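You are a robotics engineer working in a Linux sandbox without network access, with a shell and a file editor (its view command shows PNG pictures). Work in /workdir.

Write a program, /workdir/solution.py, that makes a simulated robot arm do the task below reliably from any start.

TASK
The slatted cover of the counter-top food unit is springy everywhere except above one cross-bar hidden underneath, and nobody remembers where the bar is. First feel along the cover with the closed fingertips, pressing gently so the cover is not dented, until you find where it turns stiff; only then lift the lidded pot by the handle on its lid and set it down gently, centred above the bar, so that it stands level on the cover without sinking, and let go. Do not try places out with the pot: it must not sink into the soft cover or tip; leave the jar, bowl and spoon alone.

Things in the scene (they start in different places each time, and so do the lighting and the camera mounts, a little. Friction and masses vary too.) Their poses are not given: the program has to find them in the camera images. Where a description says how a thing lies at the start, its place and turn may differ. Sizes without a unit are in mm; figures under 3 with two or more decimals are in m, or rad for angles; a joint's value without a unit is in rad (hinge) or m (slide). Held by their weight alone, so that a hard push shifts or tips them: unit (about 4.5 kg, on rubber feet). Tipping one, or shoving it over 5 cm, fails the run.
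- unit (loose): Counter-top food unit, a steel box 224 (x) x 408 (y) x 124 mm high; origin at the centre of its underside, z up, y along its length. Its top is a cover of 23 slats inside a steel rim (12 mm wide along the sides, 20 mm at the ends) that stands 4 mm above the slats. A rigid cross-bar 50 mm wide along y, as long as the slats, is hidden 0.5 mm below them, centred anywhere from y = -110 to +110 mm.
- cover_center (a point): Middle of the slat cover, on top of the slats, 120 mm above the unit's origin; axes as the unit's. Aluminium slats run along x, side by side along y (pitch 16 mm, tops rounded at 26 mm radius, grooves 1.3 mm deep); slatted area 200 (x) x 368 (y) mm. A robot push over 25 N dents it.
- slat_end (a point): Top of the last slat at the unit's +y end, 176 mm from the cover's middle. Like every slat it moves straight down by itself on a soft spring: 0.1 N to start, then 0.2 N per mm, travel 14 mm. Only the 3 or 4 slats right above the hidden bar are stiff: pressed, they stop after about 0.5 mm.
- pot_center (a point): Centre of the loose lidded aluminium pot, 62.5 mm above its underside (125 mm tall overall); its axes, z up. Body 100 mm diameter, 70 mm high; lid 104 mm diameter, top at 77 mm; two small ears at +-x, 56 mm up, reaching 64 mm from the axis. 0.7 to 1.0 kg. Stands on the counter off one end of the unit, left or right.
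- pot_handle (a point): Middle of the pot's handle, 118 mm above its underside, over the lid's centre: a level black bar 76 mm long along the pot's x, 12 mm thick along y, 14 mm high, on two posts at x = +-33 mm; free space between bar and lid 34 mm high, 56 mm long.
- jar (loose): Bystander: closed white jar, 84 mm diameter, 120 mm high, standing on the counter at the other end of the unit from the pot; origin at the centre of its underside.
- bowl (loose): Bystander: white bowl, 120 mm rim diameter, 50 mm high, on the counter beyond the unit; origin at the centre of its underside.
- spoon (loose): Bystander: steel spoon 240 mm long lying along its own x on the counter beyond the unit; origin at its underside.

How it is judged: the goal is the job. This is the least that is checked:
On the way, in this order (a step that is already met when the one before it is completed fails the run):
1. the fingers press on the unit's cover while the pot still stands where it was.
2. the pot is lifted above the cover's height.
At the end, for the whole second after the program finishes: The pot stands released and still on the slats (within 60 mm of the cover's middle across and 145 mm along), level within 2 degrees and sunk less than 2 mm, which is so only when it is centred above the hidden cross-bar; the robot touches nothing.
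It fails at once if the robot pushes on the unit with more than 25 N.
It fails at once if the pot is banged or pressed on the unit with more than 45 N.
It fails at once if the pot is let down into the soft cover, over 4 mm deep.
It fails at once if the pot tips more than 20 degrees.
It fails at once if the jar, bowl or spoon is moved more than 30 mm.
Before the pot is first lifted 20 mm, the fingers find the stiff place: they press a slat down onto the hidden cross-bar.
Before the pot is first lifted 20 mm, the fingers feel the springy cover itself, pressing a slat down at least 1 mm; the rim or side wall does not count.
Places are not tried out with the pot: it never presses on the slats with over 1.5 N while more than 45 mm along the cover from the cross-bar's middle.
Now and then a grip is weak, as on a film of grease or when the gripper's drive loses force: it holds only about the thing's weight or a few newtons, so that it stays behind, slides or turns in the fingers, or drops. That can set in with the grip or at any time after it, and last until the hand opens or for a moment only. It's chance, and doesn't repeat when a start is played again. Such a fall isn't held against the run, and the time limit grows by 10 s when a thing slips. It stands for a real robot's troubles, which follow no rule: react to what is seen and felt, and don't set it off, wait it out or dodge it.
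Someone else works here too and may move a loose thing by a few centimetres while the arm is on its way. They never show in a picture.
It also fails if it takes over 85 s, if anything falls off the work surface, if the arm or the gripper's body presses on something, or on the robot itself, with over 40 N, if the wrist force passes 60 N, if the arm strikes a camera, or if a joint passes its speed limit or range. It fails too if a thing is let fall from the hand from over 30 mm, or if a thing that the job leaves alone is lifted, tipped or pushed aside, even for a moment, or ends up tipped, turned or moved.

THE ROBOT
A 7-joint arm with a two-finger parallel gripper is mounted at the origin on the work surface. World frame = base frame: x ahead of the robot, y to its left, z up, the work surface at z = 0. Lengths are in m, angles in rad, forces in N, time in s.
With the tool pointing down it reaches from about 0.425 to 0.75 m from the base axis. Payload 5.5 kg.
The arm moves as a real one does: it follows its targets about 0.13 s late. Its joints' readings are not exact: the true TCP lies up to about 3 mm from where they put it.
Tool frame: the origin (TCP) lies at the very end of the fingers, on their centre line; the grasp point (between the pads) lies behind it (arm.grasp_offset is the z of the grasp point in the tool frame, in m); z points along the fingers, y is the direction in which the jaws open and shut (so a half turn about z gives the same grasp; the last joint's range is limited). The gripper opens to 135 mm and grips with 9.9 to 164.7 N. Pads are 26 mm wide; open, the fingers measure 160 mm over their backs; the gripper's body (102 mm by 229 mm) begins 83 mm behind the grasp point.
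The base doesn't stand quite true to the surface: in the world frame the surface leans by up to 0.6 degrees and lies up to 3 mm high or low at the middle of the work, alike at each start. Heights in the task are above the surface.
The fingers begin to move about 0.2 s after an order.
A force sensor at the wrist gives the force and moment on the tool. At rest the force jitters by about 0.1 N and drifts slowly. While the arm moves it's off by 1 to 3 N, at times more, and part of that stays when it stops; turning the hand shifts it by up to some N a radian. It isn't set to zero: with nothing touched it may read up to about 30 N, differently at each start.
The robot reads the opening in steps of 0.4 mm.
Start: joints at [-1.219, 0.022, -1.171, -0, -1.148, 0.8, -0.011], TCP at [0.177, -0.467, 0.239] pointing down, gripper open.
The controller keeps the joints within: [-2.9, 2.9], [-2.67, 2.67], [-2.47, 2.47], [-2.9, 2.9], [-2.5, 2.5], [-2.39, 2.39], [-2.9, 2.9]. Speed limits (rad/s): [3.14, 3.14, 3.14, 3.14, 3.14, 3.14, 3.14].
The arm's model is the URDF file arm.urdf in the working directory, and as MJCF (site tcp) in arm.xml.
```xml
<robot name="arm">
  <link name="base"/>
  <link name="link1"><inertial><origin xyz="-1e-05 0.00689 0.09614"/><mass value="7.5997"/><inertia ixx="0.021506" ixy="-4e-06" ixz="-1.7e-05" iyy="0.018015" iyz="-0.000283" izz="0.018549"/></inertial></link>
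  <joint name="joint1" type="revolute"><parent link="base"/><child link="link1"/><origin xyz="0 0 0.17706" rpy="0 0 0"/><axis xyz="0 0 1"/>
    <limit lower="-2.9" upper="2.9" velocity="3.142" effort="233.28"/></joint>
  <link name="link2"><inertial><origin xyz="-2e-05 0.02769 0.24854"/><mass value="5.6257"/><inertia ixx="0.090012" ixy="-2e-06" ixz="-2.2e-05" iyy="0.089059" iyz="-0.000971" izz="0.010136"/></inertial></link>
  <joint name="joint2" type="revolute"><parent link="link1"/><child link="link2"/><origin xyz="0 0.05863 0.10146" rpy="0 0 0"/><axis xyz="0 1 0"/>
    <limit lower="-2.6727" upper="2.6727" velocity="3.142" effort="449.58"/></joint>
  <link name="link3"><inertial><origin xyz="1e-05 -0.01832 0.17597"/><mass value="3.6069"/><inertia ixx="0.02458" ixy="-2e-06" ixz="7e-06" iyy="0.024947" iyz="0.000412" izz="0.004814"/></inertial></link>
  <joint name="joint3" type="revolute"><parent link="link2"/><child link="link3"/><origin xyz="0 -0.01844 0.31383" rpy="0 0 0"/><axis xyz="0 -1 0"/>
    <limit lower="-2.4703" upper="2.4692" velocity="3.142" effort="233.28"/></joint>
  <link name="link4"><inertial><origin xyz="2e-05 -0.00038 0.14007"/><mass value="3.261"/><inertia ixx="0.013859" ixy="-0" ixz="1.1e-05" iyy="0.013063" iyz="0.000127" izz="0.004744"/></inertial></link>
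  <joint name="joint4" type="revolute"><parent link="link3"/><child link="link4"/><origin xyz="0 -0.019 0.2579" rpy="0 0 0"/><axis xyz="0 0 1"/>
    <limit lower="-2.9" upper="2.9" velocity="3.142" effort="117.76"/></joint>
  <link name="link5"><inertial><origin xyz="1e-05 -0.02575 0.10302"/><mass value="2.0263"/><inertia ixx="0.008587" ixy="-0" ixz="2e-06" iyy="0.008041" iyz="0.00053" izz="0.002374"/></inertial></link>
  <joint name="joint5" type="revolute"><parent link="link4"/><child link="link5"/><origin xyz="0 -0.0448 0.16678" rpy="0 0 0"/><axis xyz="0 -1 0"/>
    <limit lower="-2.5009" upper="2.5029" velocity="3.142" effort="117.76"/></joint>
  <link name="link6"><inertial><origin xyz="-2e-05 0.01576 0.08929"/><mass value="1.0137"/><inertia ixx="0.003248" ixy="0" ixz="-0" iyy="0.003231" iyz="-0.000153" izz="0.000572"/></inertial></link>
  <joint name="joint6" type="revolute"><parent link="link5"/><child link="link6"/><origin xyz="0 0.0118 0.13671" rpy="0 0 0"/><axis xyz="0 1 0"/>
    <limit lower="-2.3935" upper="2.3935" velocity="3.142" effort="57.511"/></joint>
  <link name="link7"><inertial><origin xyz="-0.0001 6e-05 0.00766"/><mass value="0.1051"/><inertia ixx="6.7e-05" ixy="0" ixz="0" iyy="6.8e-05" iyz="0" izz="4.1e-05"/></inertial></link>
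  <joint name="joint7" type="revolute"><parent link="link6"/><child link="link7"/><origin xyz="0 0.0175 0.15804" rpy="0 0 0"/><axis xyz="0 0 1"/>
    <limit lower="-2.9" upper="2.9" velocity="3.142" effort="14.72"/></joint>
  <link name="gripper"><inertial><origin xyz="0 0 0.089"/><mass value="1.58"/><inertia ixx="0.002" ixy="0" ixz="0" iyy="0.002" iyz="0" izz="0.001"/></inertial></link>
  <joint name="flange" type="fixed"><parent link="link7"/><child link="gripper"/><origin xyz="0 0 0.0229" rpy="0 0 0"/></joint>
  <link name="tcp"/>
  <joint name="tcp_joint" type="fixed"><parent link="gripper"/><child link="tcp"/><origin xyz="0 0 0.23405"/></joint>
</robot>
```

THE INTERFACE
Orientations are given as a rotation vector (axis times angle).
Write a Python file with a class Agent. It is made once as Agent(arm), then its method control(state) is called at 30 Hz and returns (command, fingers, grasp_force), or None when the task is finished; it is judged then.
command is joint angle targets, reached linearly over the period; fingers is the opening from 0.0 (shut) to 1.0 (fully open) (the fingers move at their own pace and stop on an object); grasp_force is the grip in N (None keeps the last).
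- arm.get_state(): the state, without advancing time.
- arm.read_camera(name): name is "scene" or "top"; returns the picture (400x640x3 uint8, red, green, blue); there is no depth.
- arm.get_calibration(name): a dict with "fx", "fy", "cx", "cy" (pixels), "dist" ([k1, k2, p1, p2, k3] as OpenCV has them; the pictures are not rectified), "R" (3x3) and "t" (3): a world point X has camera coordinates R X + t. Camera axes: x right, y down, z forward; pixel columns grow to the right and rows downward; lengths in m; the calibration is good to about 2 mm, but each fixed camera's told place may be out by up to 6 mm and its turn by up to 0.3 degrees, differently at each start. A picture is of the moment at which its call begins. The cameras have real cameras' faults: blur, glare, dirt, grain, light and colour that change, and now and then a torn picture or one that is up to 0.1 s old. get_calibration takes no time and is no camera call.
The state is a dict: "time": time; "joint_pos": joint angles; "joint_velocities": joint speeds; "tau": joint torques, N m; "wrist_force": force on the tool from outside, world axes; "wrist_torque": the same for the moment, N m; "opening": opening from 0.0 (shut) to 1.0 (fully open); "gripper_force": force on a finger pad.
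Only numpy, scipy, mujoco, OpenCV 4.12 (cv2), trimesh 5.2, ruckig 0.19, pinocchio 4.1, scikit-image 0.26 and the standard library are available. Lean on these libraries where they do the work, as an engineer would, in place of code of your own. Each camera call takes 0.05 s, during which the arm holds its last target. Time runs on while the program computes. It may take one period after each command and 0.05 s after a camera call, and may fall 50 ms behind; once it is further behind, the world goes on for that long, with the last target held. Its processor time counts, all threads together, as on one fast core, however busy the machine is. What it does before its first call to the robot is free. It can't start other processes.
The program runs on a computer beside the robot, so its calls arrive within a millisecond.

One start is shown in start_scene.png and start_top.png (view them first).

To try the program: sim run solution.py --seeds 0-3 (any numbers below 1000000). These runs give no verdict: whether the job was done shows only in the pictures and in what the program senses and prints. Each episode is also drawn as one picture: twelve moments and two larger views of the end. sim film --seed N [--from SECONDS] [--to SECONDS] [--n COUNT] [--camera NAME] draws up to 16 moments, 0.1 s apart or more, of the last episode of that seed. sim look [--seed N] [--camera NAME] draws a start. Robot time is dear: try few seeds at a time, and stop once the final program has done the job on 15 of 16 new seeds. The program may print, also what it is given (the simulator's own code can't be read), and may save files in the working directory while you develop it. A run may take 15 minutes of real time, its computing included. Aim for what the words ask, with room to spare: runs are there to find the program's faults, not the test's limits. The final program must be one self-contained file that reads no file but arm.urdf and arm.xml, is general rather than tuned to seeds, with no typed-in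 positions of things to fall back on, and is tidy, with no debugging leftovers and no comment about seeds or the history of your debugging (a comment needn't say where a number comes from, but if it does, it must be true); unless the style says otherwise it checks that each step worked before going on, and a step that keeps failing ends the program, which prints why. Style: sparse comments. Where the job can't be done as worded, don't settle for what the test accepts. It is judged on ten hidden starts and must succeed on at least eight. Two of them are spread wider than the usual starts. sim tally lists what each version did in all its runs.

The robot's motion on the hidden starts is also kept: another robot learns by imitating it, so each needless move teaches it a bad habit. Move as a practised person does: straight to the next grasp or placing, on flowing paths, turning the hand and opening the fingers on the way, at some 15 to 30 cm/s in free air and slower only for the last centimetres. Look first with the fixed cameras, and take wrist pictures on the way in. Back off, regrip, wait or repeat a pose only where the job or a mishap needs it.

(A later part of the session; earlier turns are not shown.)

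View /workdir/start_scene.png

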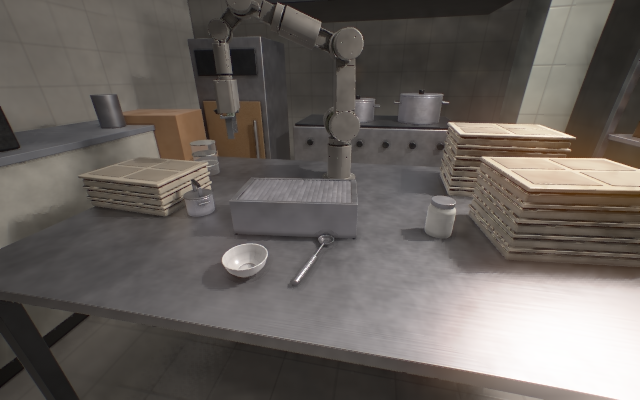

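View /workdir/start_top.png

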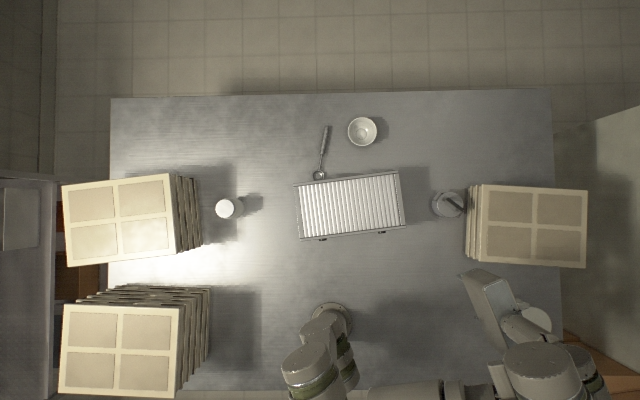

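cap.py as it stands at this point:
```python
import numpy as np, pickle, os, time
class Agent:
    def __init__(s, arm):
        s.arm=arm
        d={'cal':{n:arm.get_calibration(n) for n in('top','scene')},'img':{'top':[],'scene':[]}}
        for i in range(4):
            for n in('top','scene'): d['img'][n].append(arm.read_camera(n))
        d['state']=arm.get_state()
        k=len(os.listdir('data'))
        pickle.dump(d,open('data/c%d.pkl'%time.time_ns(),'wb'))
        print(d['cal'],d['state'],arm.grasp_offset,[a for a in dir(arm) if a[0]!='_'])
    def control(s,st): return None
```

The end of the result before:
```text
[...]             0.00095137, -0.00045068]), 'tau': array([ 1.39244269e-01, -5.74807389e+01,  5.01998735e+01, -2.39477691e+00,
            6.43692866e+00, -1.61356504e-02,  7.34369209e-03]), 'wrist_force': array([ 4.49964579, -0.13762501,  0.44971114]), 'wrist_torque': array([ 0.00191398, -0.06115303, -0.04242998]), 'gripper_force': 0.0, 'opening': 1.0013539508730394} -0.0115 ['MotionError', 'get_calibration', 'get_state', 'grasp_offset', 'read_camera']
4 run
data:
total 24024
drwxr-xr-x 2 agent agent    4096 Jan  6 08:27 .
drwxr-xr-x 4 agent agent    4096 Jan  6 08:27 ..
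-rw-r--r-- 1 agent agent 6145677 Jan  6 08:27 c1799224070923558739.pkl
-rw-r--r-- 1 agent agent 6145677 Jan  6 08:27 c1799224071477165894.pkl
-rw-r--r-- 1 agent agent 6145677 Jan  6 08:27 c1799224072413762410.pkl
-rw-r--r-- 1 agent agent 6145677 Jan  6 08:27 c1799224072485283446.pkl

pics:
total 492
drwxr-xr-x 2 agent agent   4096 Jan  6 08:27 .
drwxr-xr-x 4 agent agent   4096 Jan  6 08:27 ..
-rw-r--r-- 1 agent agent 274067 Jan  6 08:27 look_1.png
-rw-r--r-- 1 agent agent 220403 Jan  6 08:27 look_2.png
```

```bash
cd /workdir; sed -i '/print/d' cap.py; sim run cap.py --seeds 4-19 | tail -3; cat > view.py <<'E'
import pickle,glob,cv2,numpy as np
fs=sorted(glob.glob('data/c*.pkl'))
D=[pickle.load(open(f,'rb')) for f in fs]
for n,crop in(('top',(80,290,150,530)),('scene',(130,300,130,510))):
  for b in range(0,len(D),10):
    ims=[cv2.resize(d['img'][n][0][crop[0]:crop[1],crop[2]:crop[3],::-1],None,fx=2,fy=2,interpolation=cv2.INTER_CUBIC) for d in D[b:b+10]]
    for i,m in enumerate(ims): cv2.putText(m,str(b+i),(5,25),0,1,(0,0,255),2)
    cv2.imwrite(f'v_{n}{b}.png',np.vstack([np.hstack(ims[i:i+2]) for i in range(0,10,2)]))
E
python view.py
```

View /workdir/v_top0.png

View /workdir/v_scene0.png

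View /workdir/v_top10.png

View /workdir/v_scene10.png

```text
seed 19: ran (1.7 s)
  peaks (forces smoothed over 0.04 s; joint_speed as a share of its limit): {'wrist_N': 0.04, 'joint_speed': 0.0}
16 run
```

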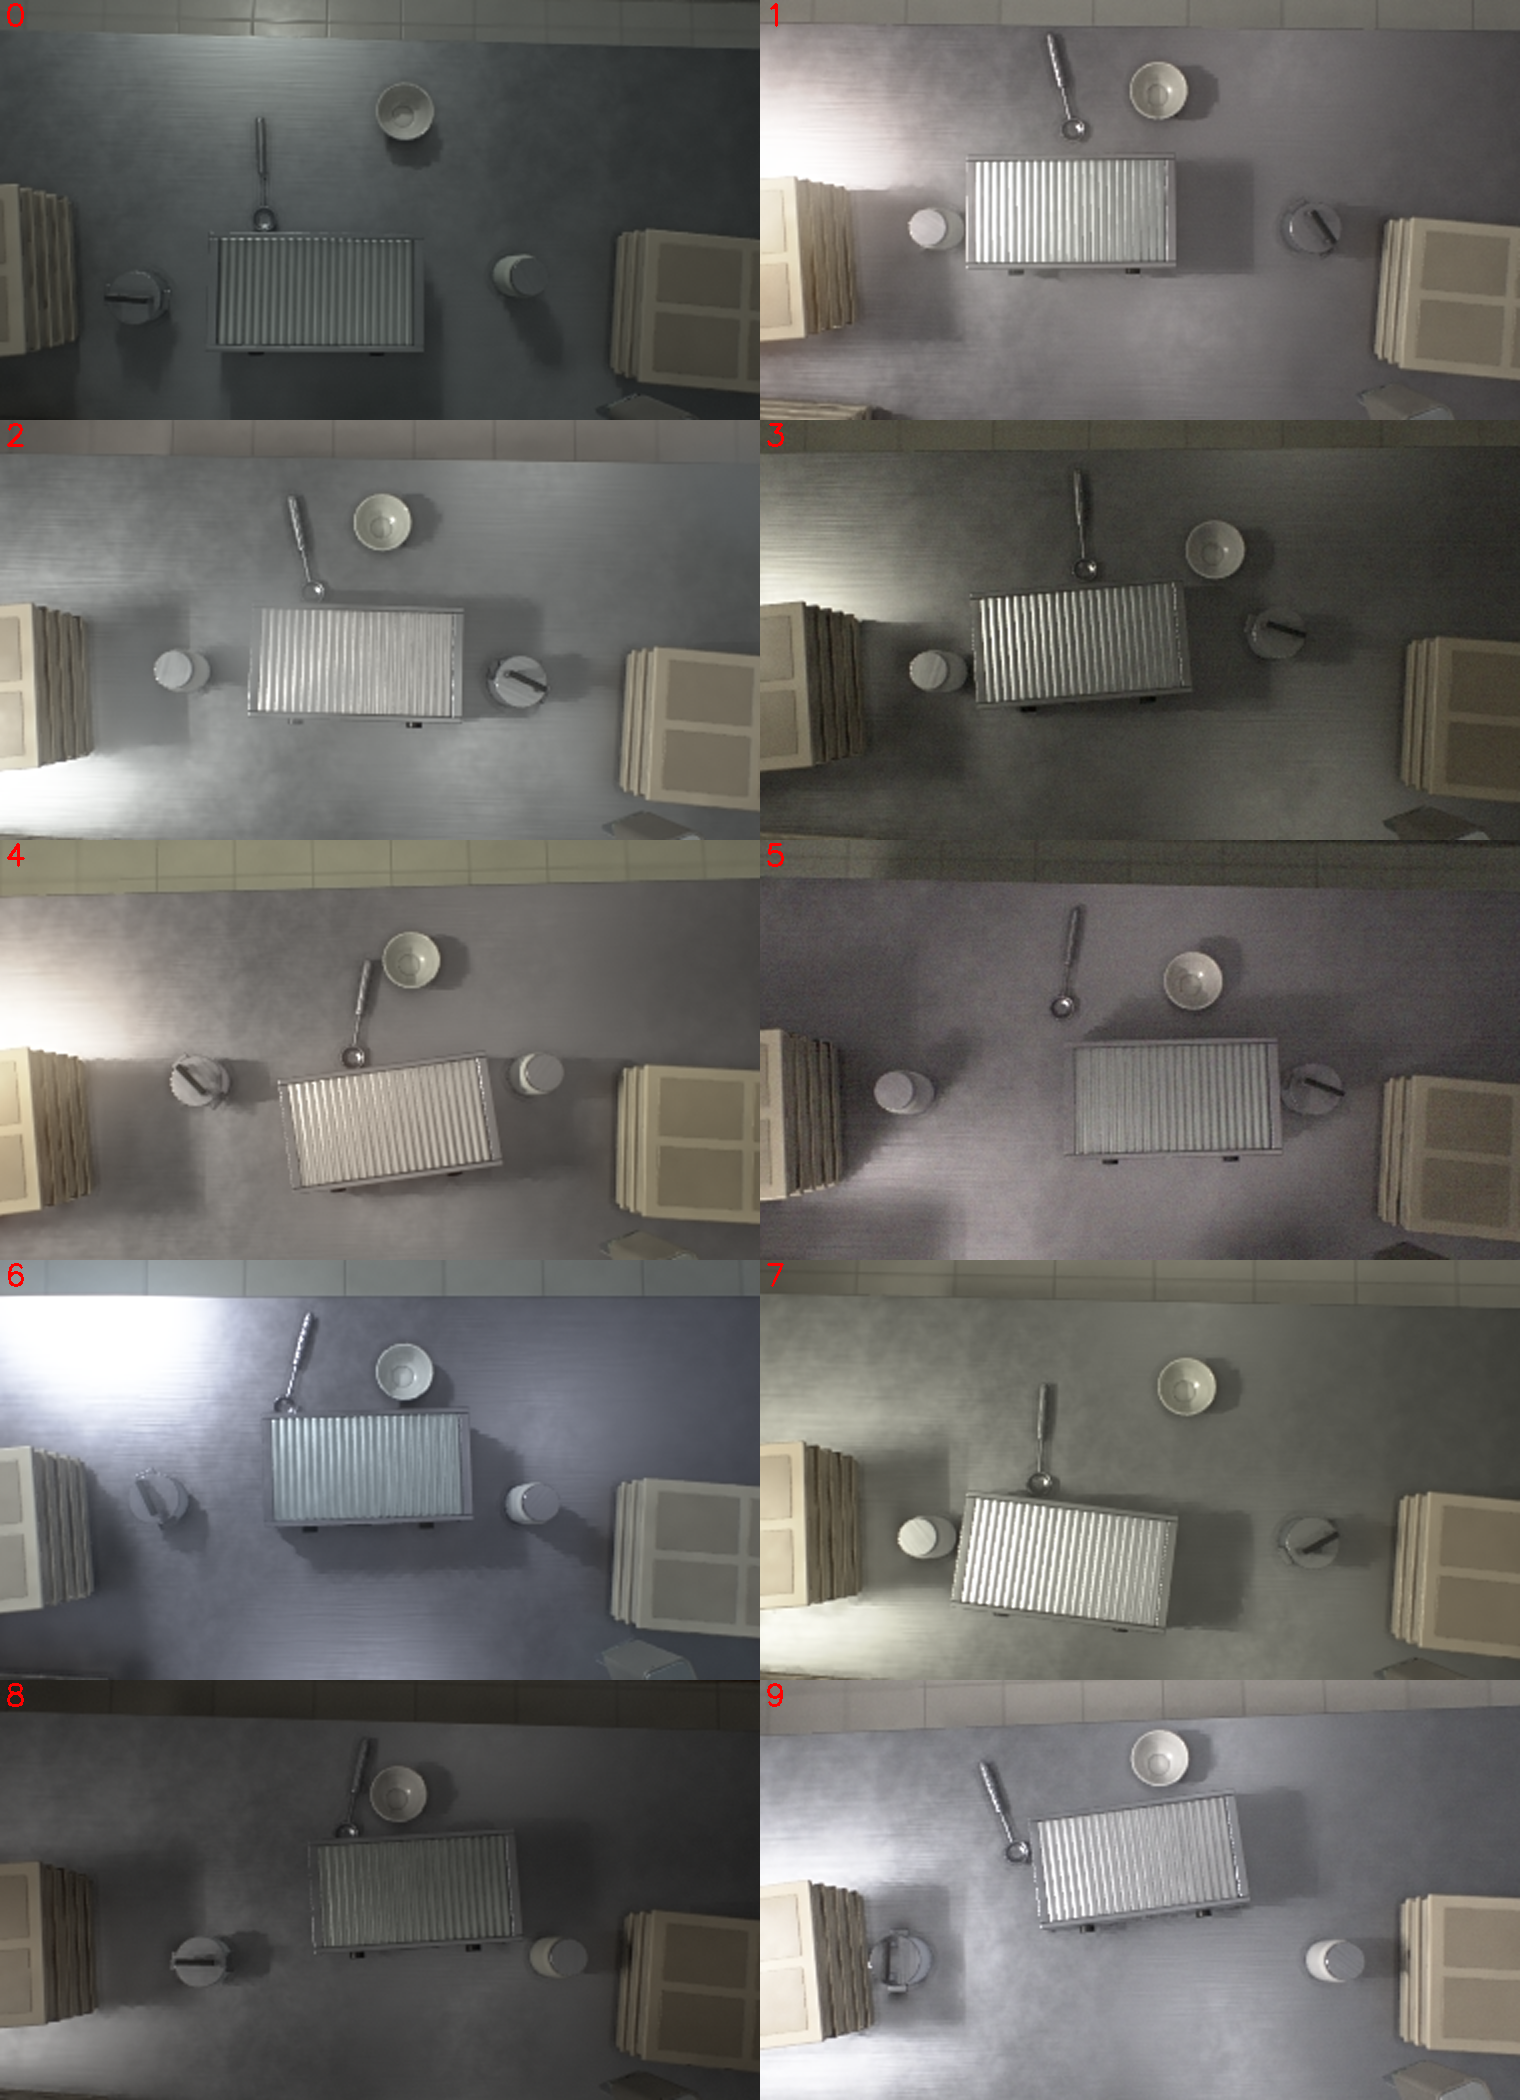

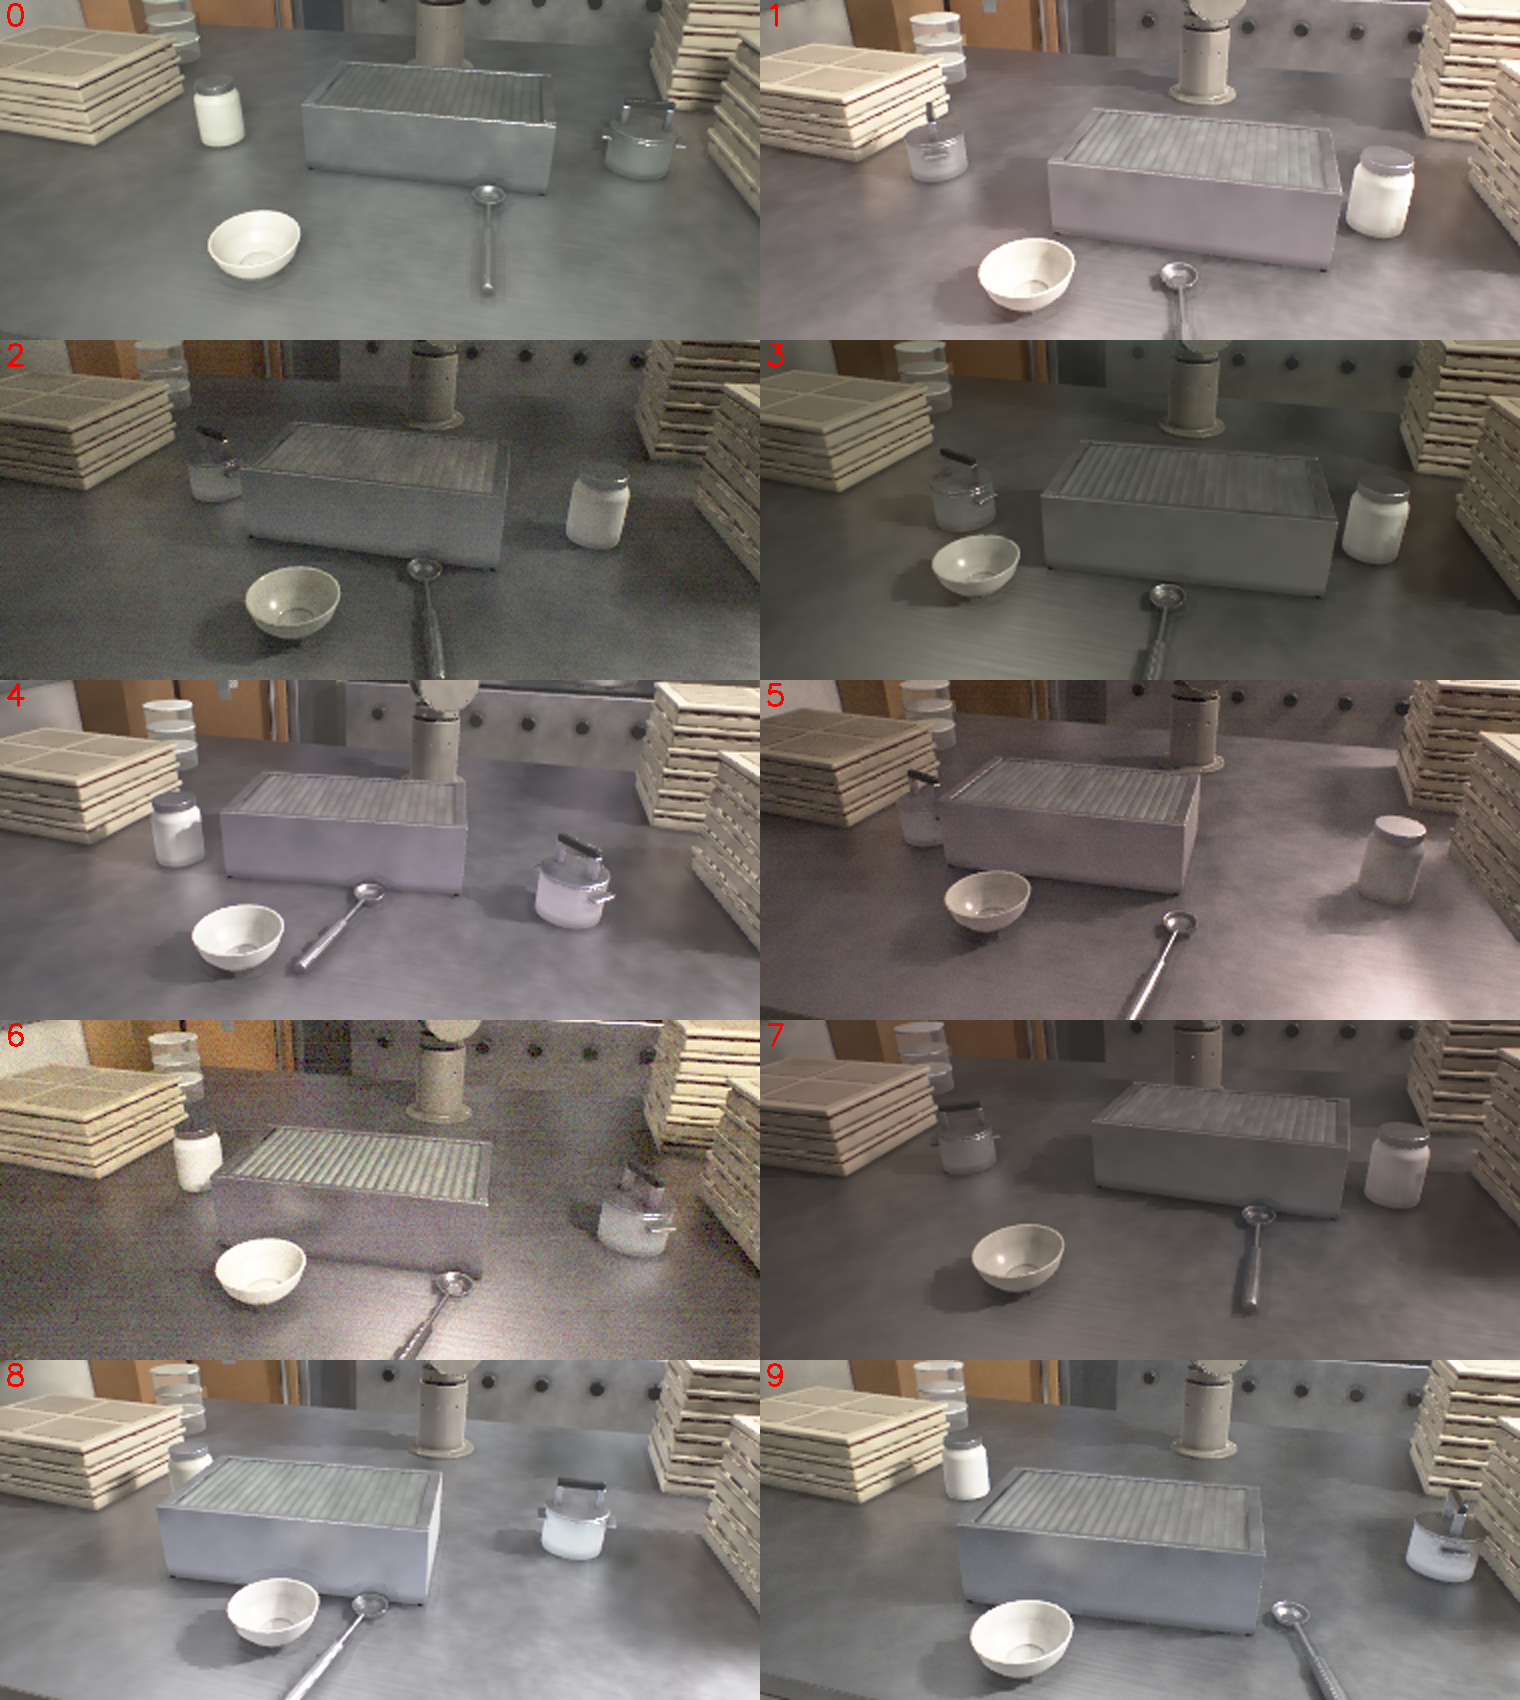

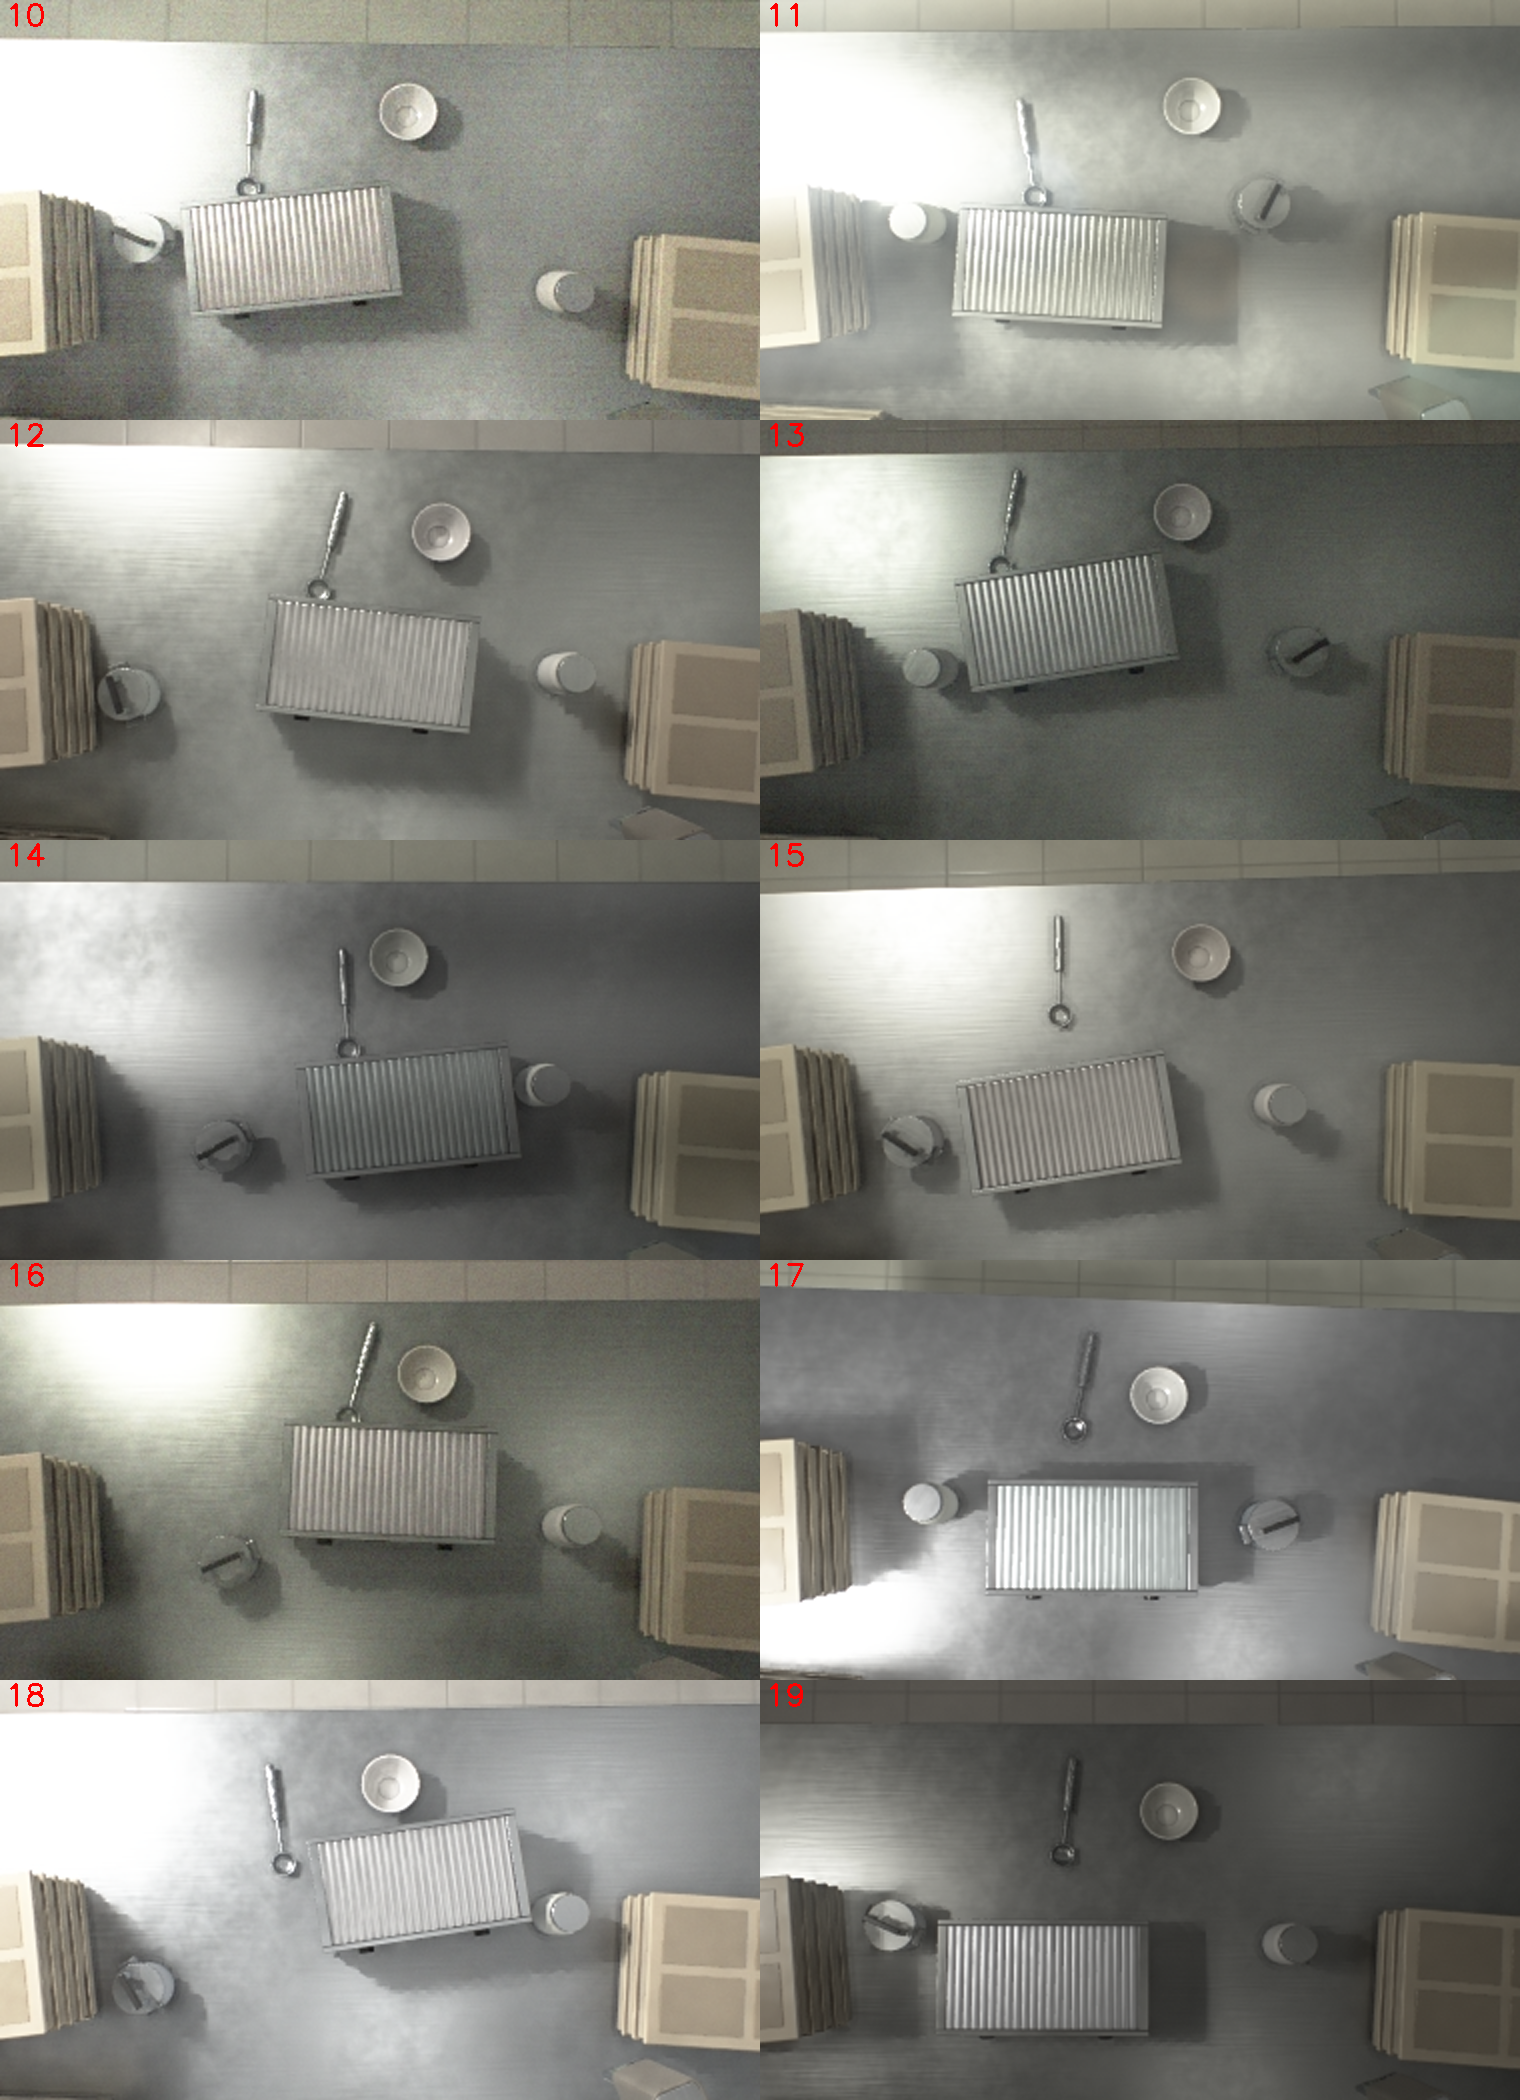

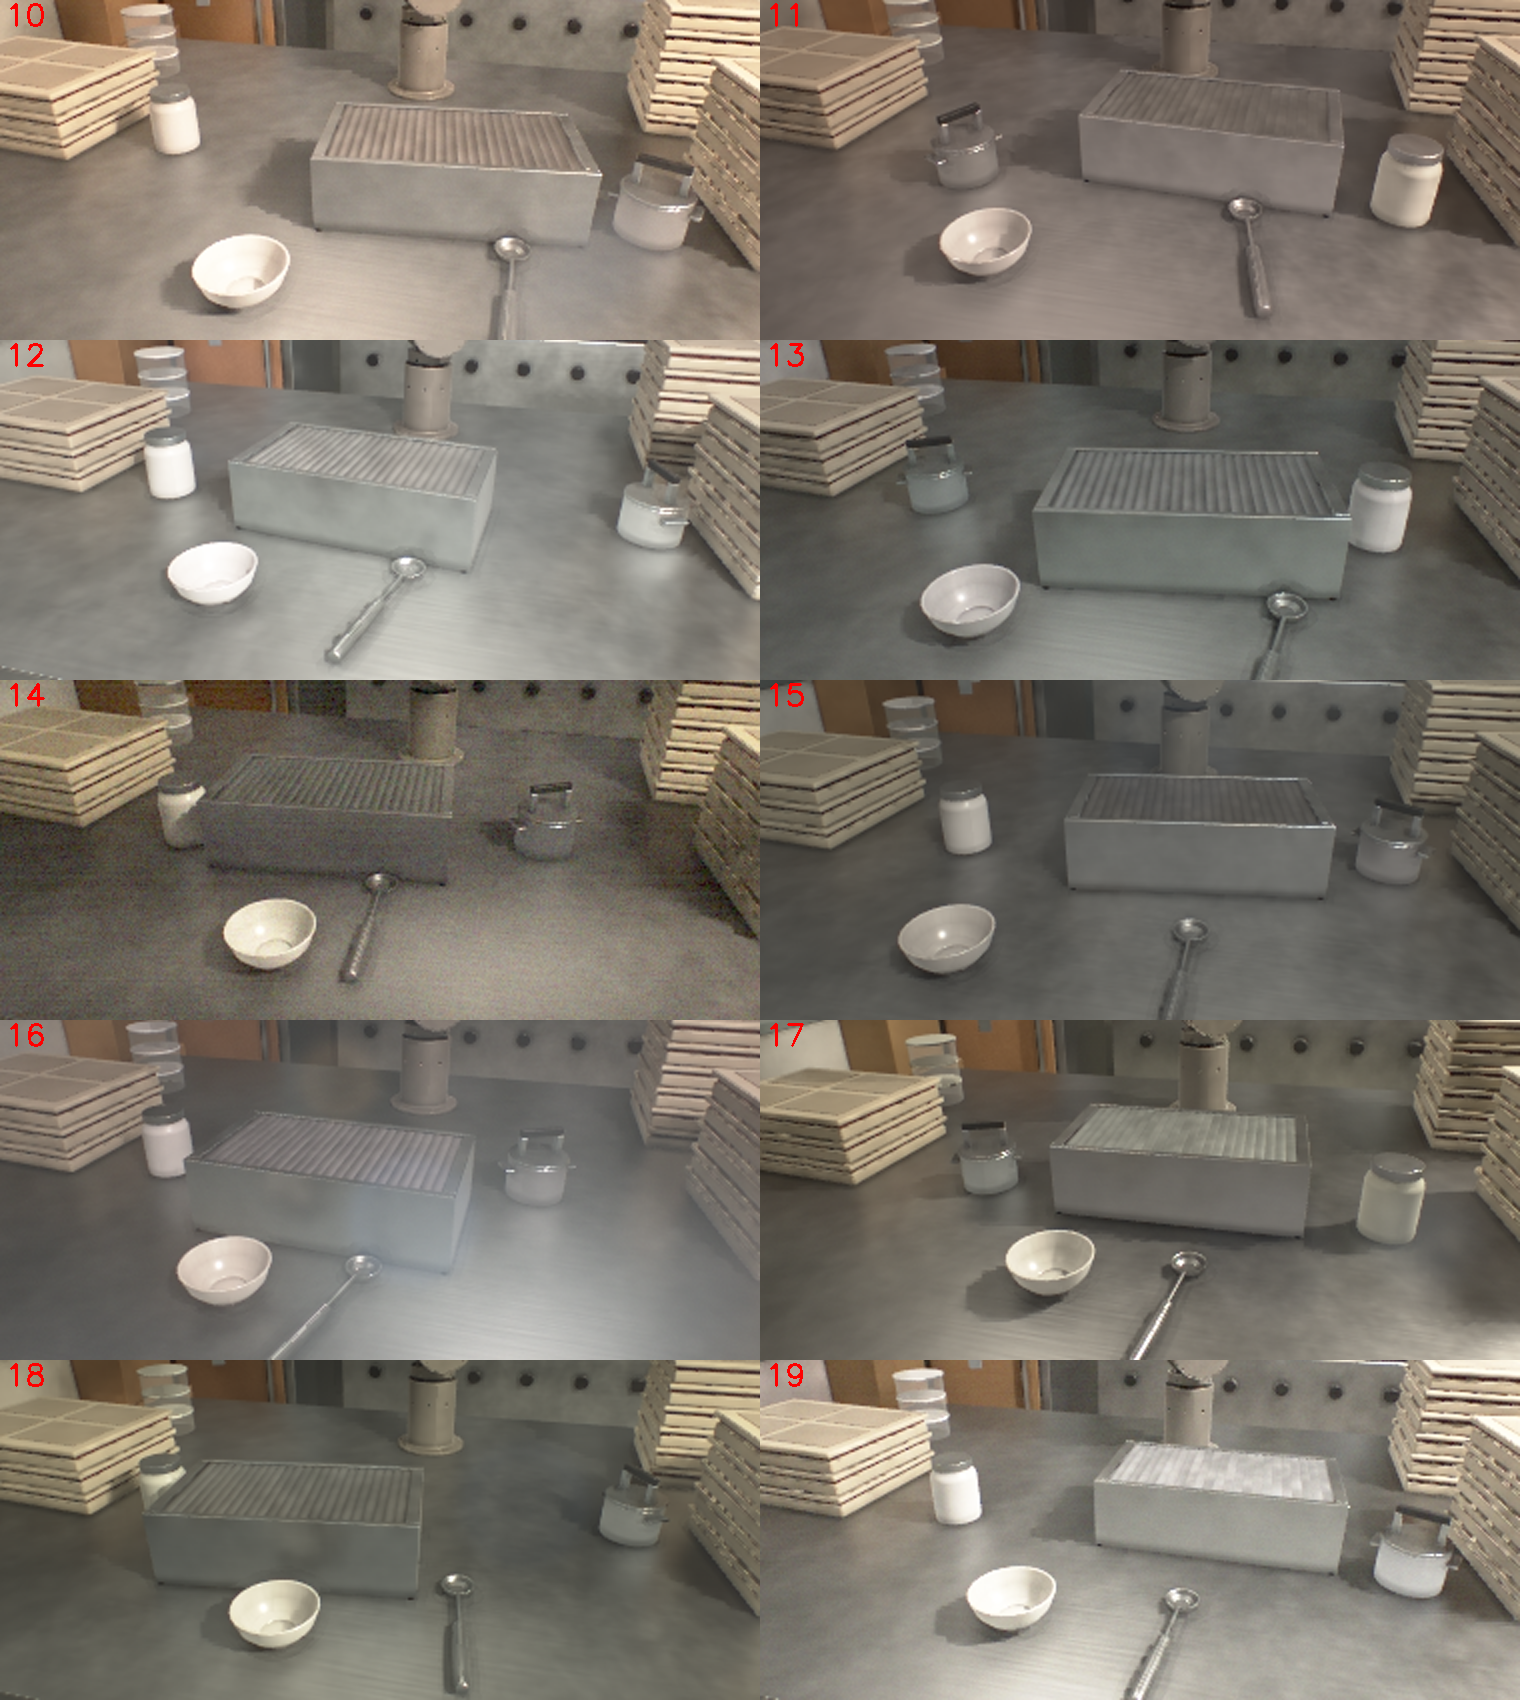

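```bash
cd /workdir; cat > common.py <<'E'
import pickle,glob,cv2,numpy as np
fs=sorted(glob.glob('data/c*.pkl'))
D=[pickle.load(open(f,'rb')) for f in fs]
def proj(c,X):
    X=np.asarray(X,float); P=X@c['R'].T+c['t']; x=P[...,:2]/P[...,2:]; r2=(x**2).sum(-1,keepdims=True)
    k=c['dist']; x=x*(1+k[0]*r2+k[1]*r2*r2)
    return x*[c['fx'],c['fy']]+[c['cx'],c['cy']]
def ray(c,u):
    d=c['R'].T@np.array([(u[0]-c['cx'])/c['fx'],(u[1]-c['cy'])/c['fy'],1]); return -c['R'].T@c['t'],d
def onz(c,u,z):
    o,d=ray(c,u); return o+d*(z-o[2])/d[2]
E
cat > v2.py <<'E'
from common import *
for d in D[:6]: print([(-c['R'].T@c['t']).round(3) for c in d['cal'].values()])
pp={0:(135,297),4:(198,1082-840),6:(158,1500-1260),8:(200,1962-1680),9:(900-760,1960-1680),12:(130,690-420),18:(143,1985-1680),1:(1312-760,228),5:(1312-760,1088-840),10:(138,238)}
rows=[]
for k,u in pp.items():
    d=D[k]; u=np.array(u)/2+[150,80]; X=onz(d['cal']['top'],u,.07); print(k,X)
    r=[]
    for n in('top','scene'):
        c=proj(d['cal'][n],X).astype(int); im=np.mean(d['img'][n],0)[c[1]-30:c[1]+30,c[0]-30:c[0]+30,::-1]
        im=(im-im.min())/(im.max()-im.min())*255
        r.append(cv2.resize(im,None,fx=6,fy=6,interpolation=cv2.INTER_CUBIC))
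    rows.append(np.hstack(r))
cv2.imwrite('v.png',np.vstack([np.hstack(rows[i:i+2]) for i in range(0,10,2)]))
d=D[9]
cv2.imwrite('v2.png',np.vstack([cv2.resize(np.mean(d['img'][n],0)[...,::-1],None,fx=2,fy=2,interpolation=cv2.INTER_CUBIC) for n in('top','scene')]))
for d in D: print([[round(float(np.abs(d['img'][n][i].astype(float)-d['img'][n][0]).mean()),1) for i in (1,2,3)] for n in('top','scene')])
E
python v2.py
```

View /workdir/v.png

View /workdir/v2.png

```text
[array([0.473, 0.012, 1.23 ]), array([1.325, 0.186, 0.485])]
[array([ 0.501, -0.022,  1.263]), array([1.33 , 0.192, 0.479])]
[array([ 0.474, -0.009,  1.248]), array([1.34 , 0.165, 0.484])]
[array([ 0.471, -0.017,  1.231]), array([1.313, 0.191, 0.479])]
[array([ 0.489, -0.016,  1.253]), array([1.355, 0.181, 0.474])]
[array([ 0.469, -0.005,  1.228]), array([1.342, 0.193, 0.489])]
0 [0.41139098 0.40960354 0.07      ]
4 [0.54463145 0.29973527 0.07      ]
6 [0.52173736 0.38244692 0.07      ]
8 [0.43568943 0.30619218 0.07      ]
9 [0.45990489 0.45868374 0.07      ]
12 [0.45064049 0.45141621 0.07      ]
18 [0.3949297  0.41706119 0.07      ]
1 [ 0.53603736 -0.41207221  0.07      ]
5 [ 0.53328607 -0.40916208  0.07      ]
10 [0.54023839 0.44378786 0.07      ]
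[[19.6, 30.7, 19.6], [2.2, 3.7, 3.9]]
[[1.1, 1.1, 1.1], [2.1, 3.4, 3.5]]
[[0.4, 0.4, 0.4], [7.2, 10.4, 11.5]]
[[8.3, 11.9, 8.5], [1.5, 2.2, 1.9]]
[[19.2, 36.8, 18.4], [4.4, 7.4, 7.8]]
[[4.0, 5.0, 17.0], [2.6, 2.6, 2.6]]
[[0.4, 0.4, 0.4], [9.1, 9.3, 9.4]]
[[10.7, 0.8, 5.4], [0.5, 0.9, 0.9]]
[[5.1, 19.1, 6.2], [0.1, 0.1, 0.1]]
[[17.7, 12.2, 12.2], [1.3, 1.3, 1.3]]
[[5.6, 5.5, 18.9], [1.6, 1.6, 1.6]]
[[15.1, 24.8, 29.0], [0.2, 0.2, 0.2]]
[[5.7, 18.3, 1.1], [0.8, 1.4, 1.5]]
[[2.7, 18.5, 2.8], [1.1, 1.1, 1.1]]
[[10.4, 14.8, 14.5], [11.5, 17.2, 18.3]]
[[0.7, 0.8, 0.8], [1.3, 2.2, 2.3]]
[[3.1, 3.1, 3.1], [1.2, 1.8, 1.9]]
[[3.1, 17.5, 18.0], [1.5, 2.3, 2.2]]
[[23.9, 23.9, 23.9], [5.3, 9.0, 9.6]]
[[1.4, 1.4, 1.4], [2.2, 2.3, 2.4]]
[ WARN:0@0.298] global loadsave.cpp:1063 imwrite_ Unsupported depth image for selected encoder is fallbacked to CV_8U.
```

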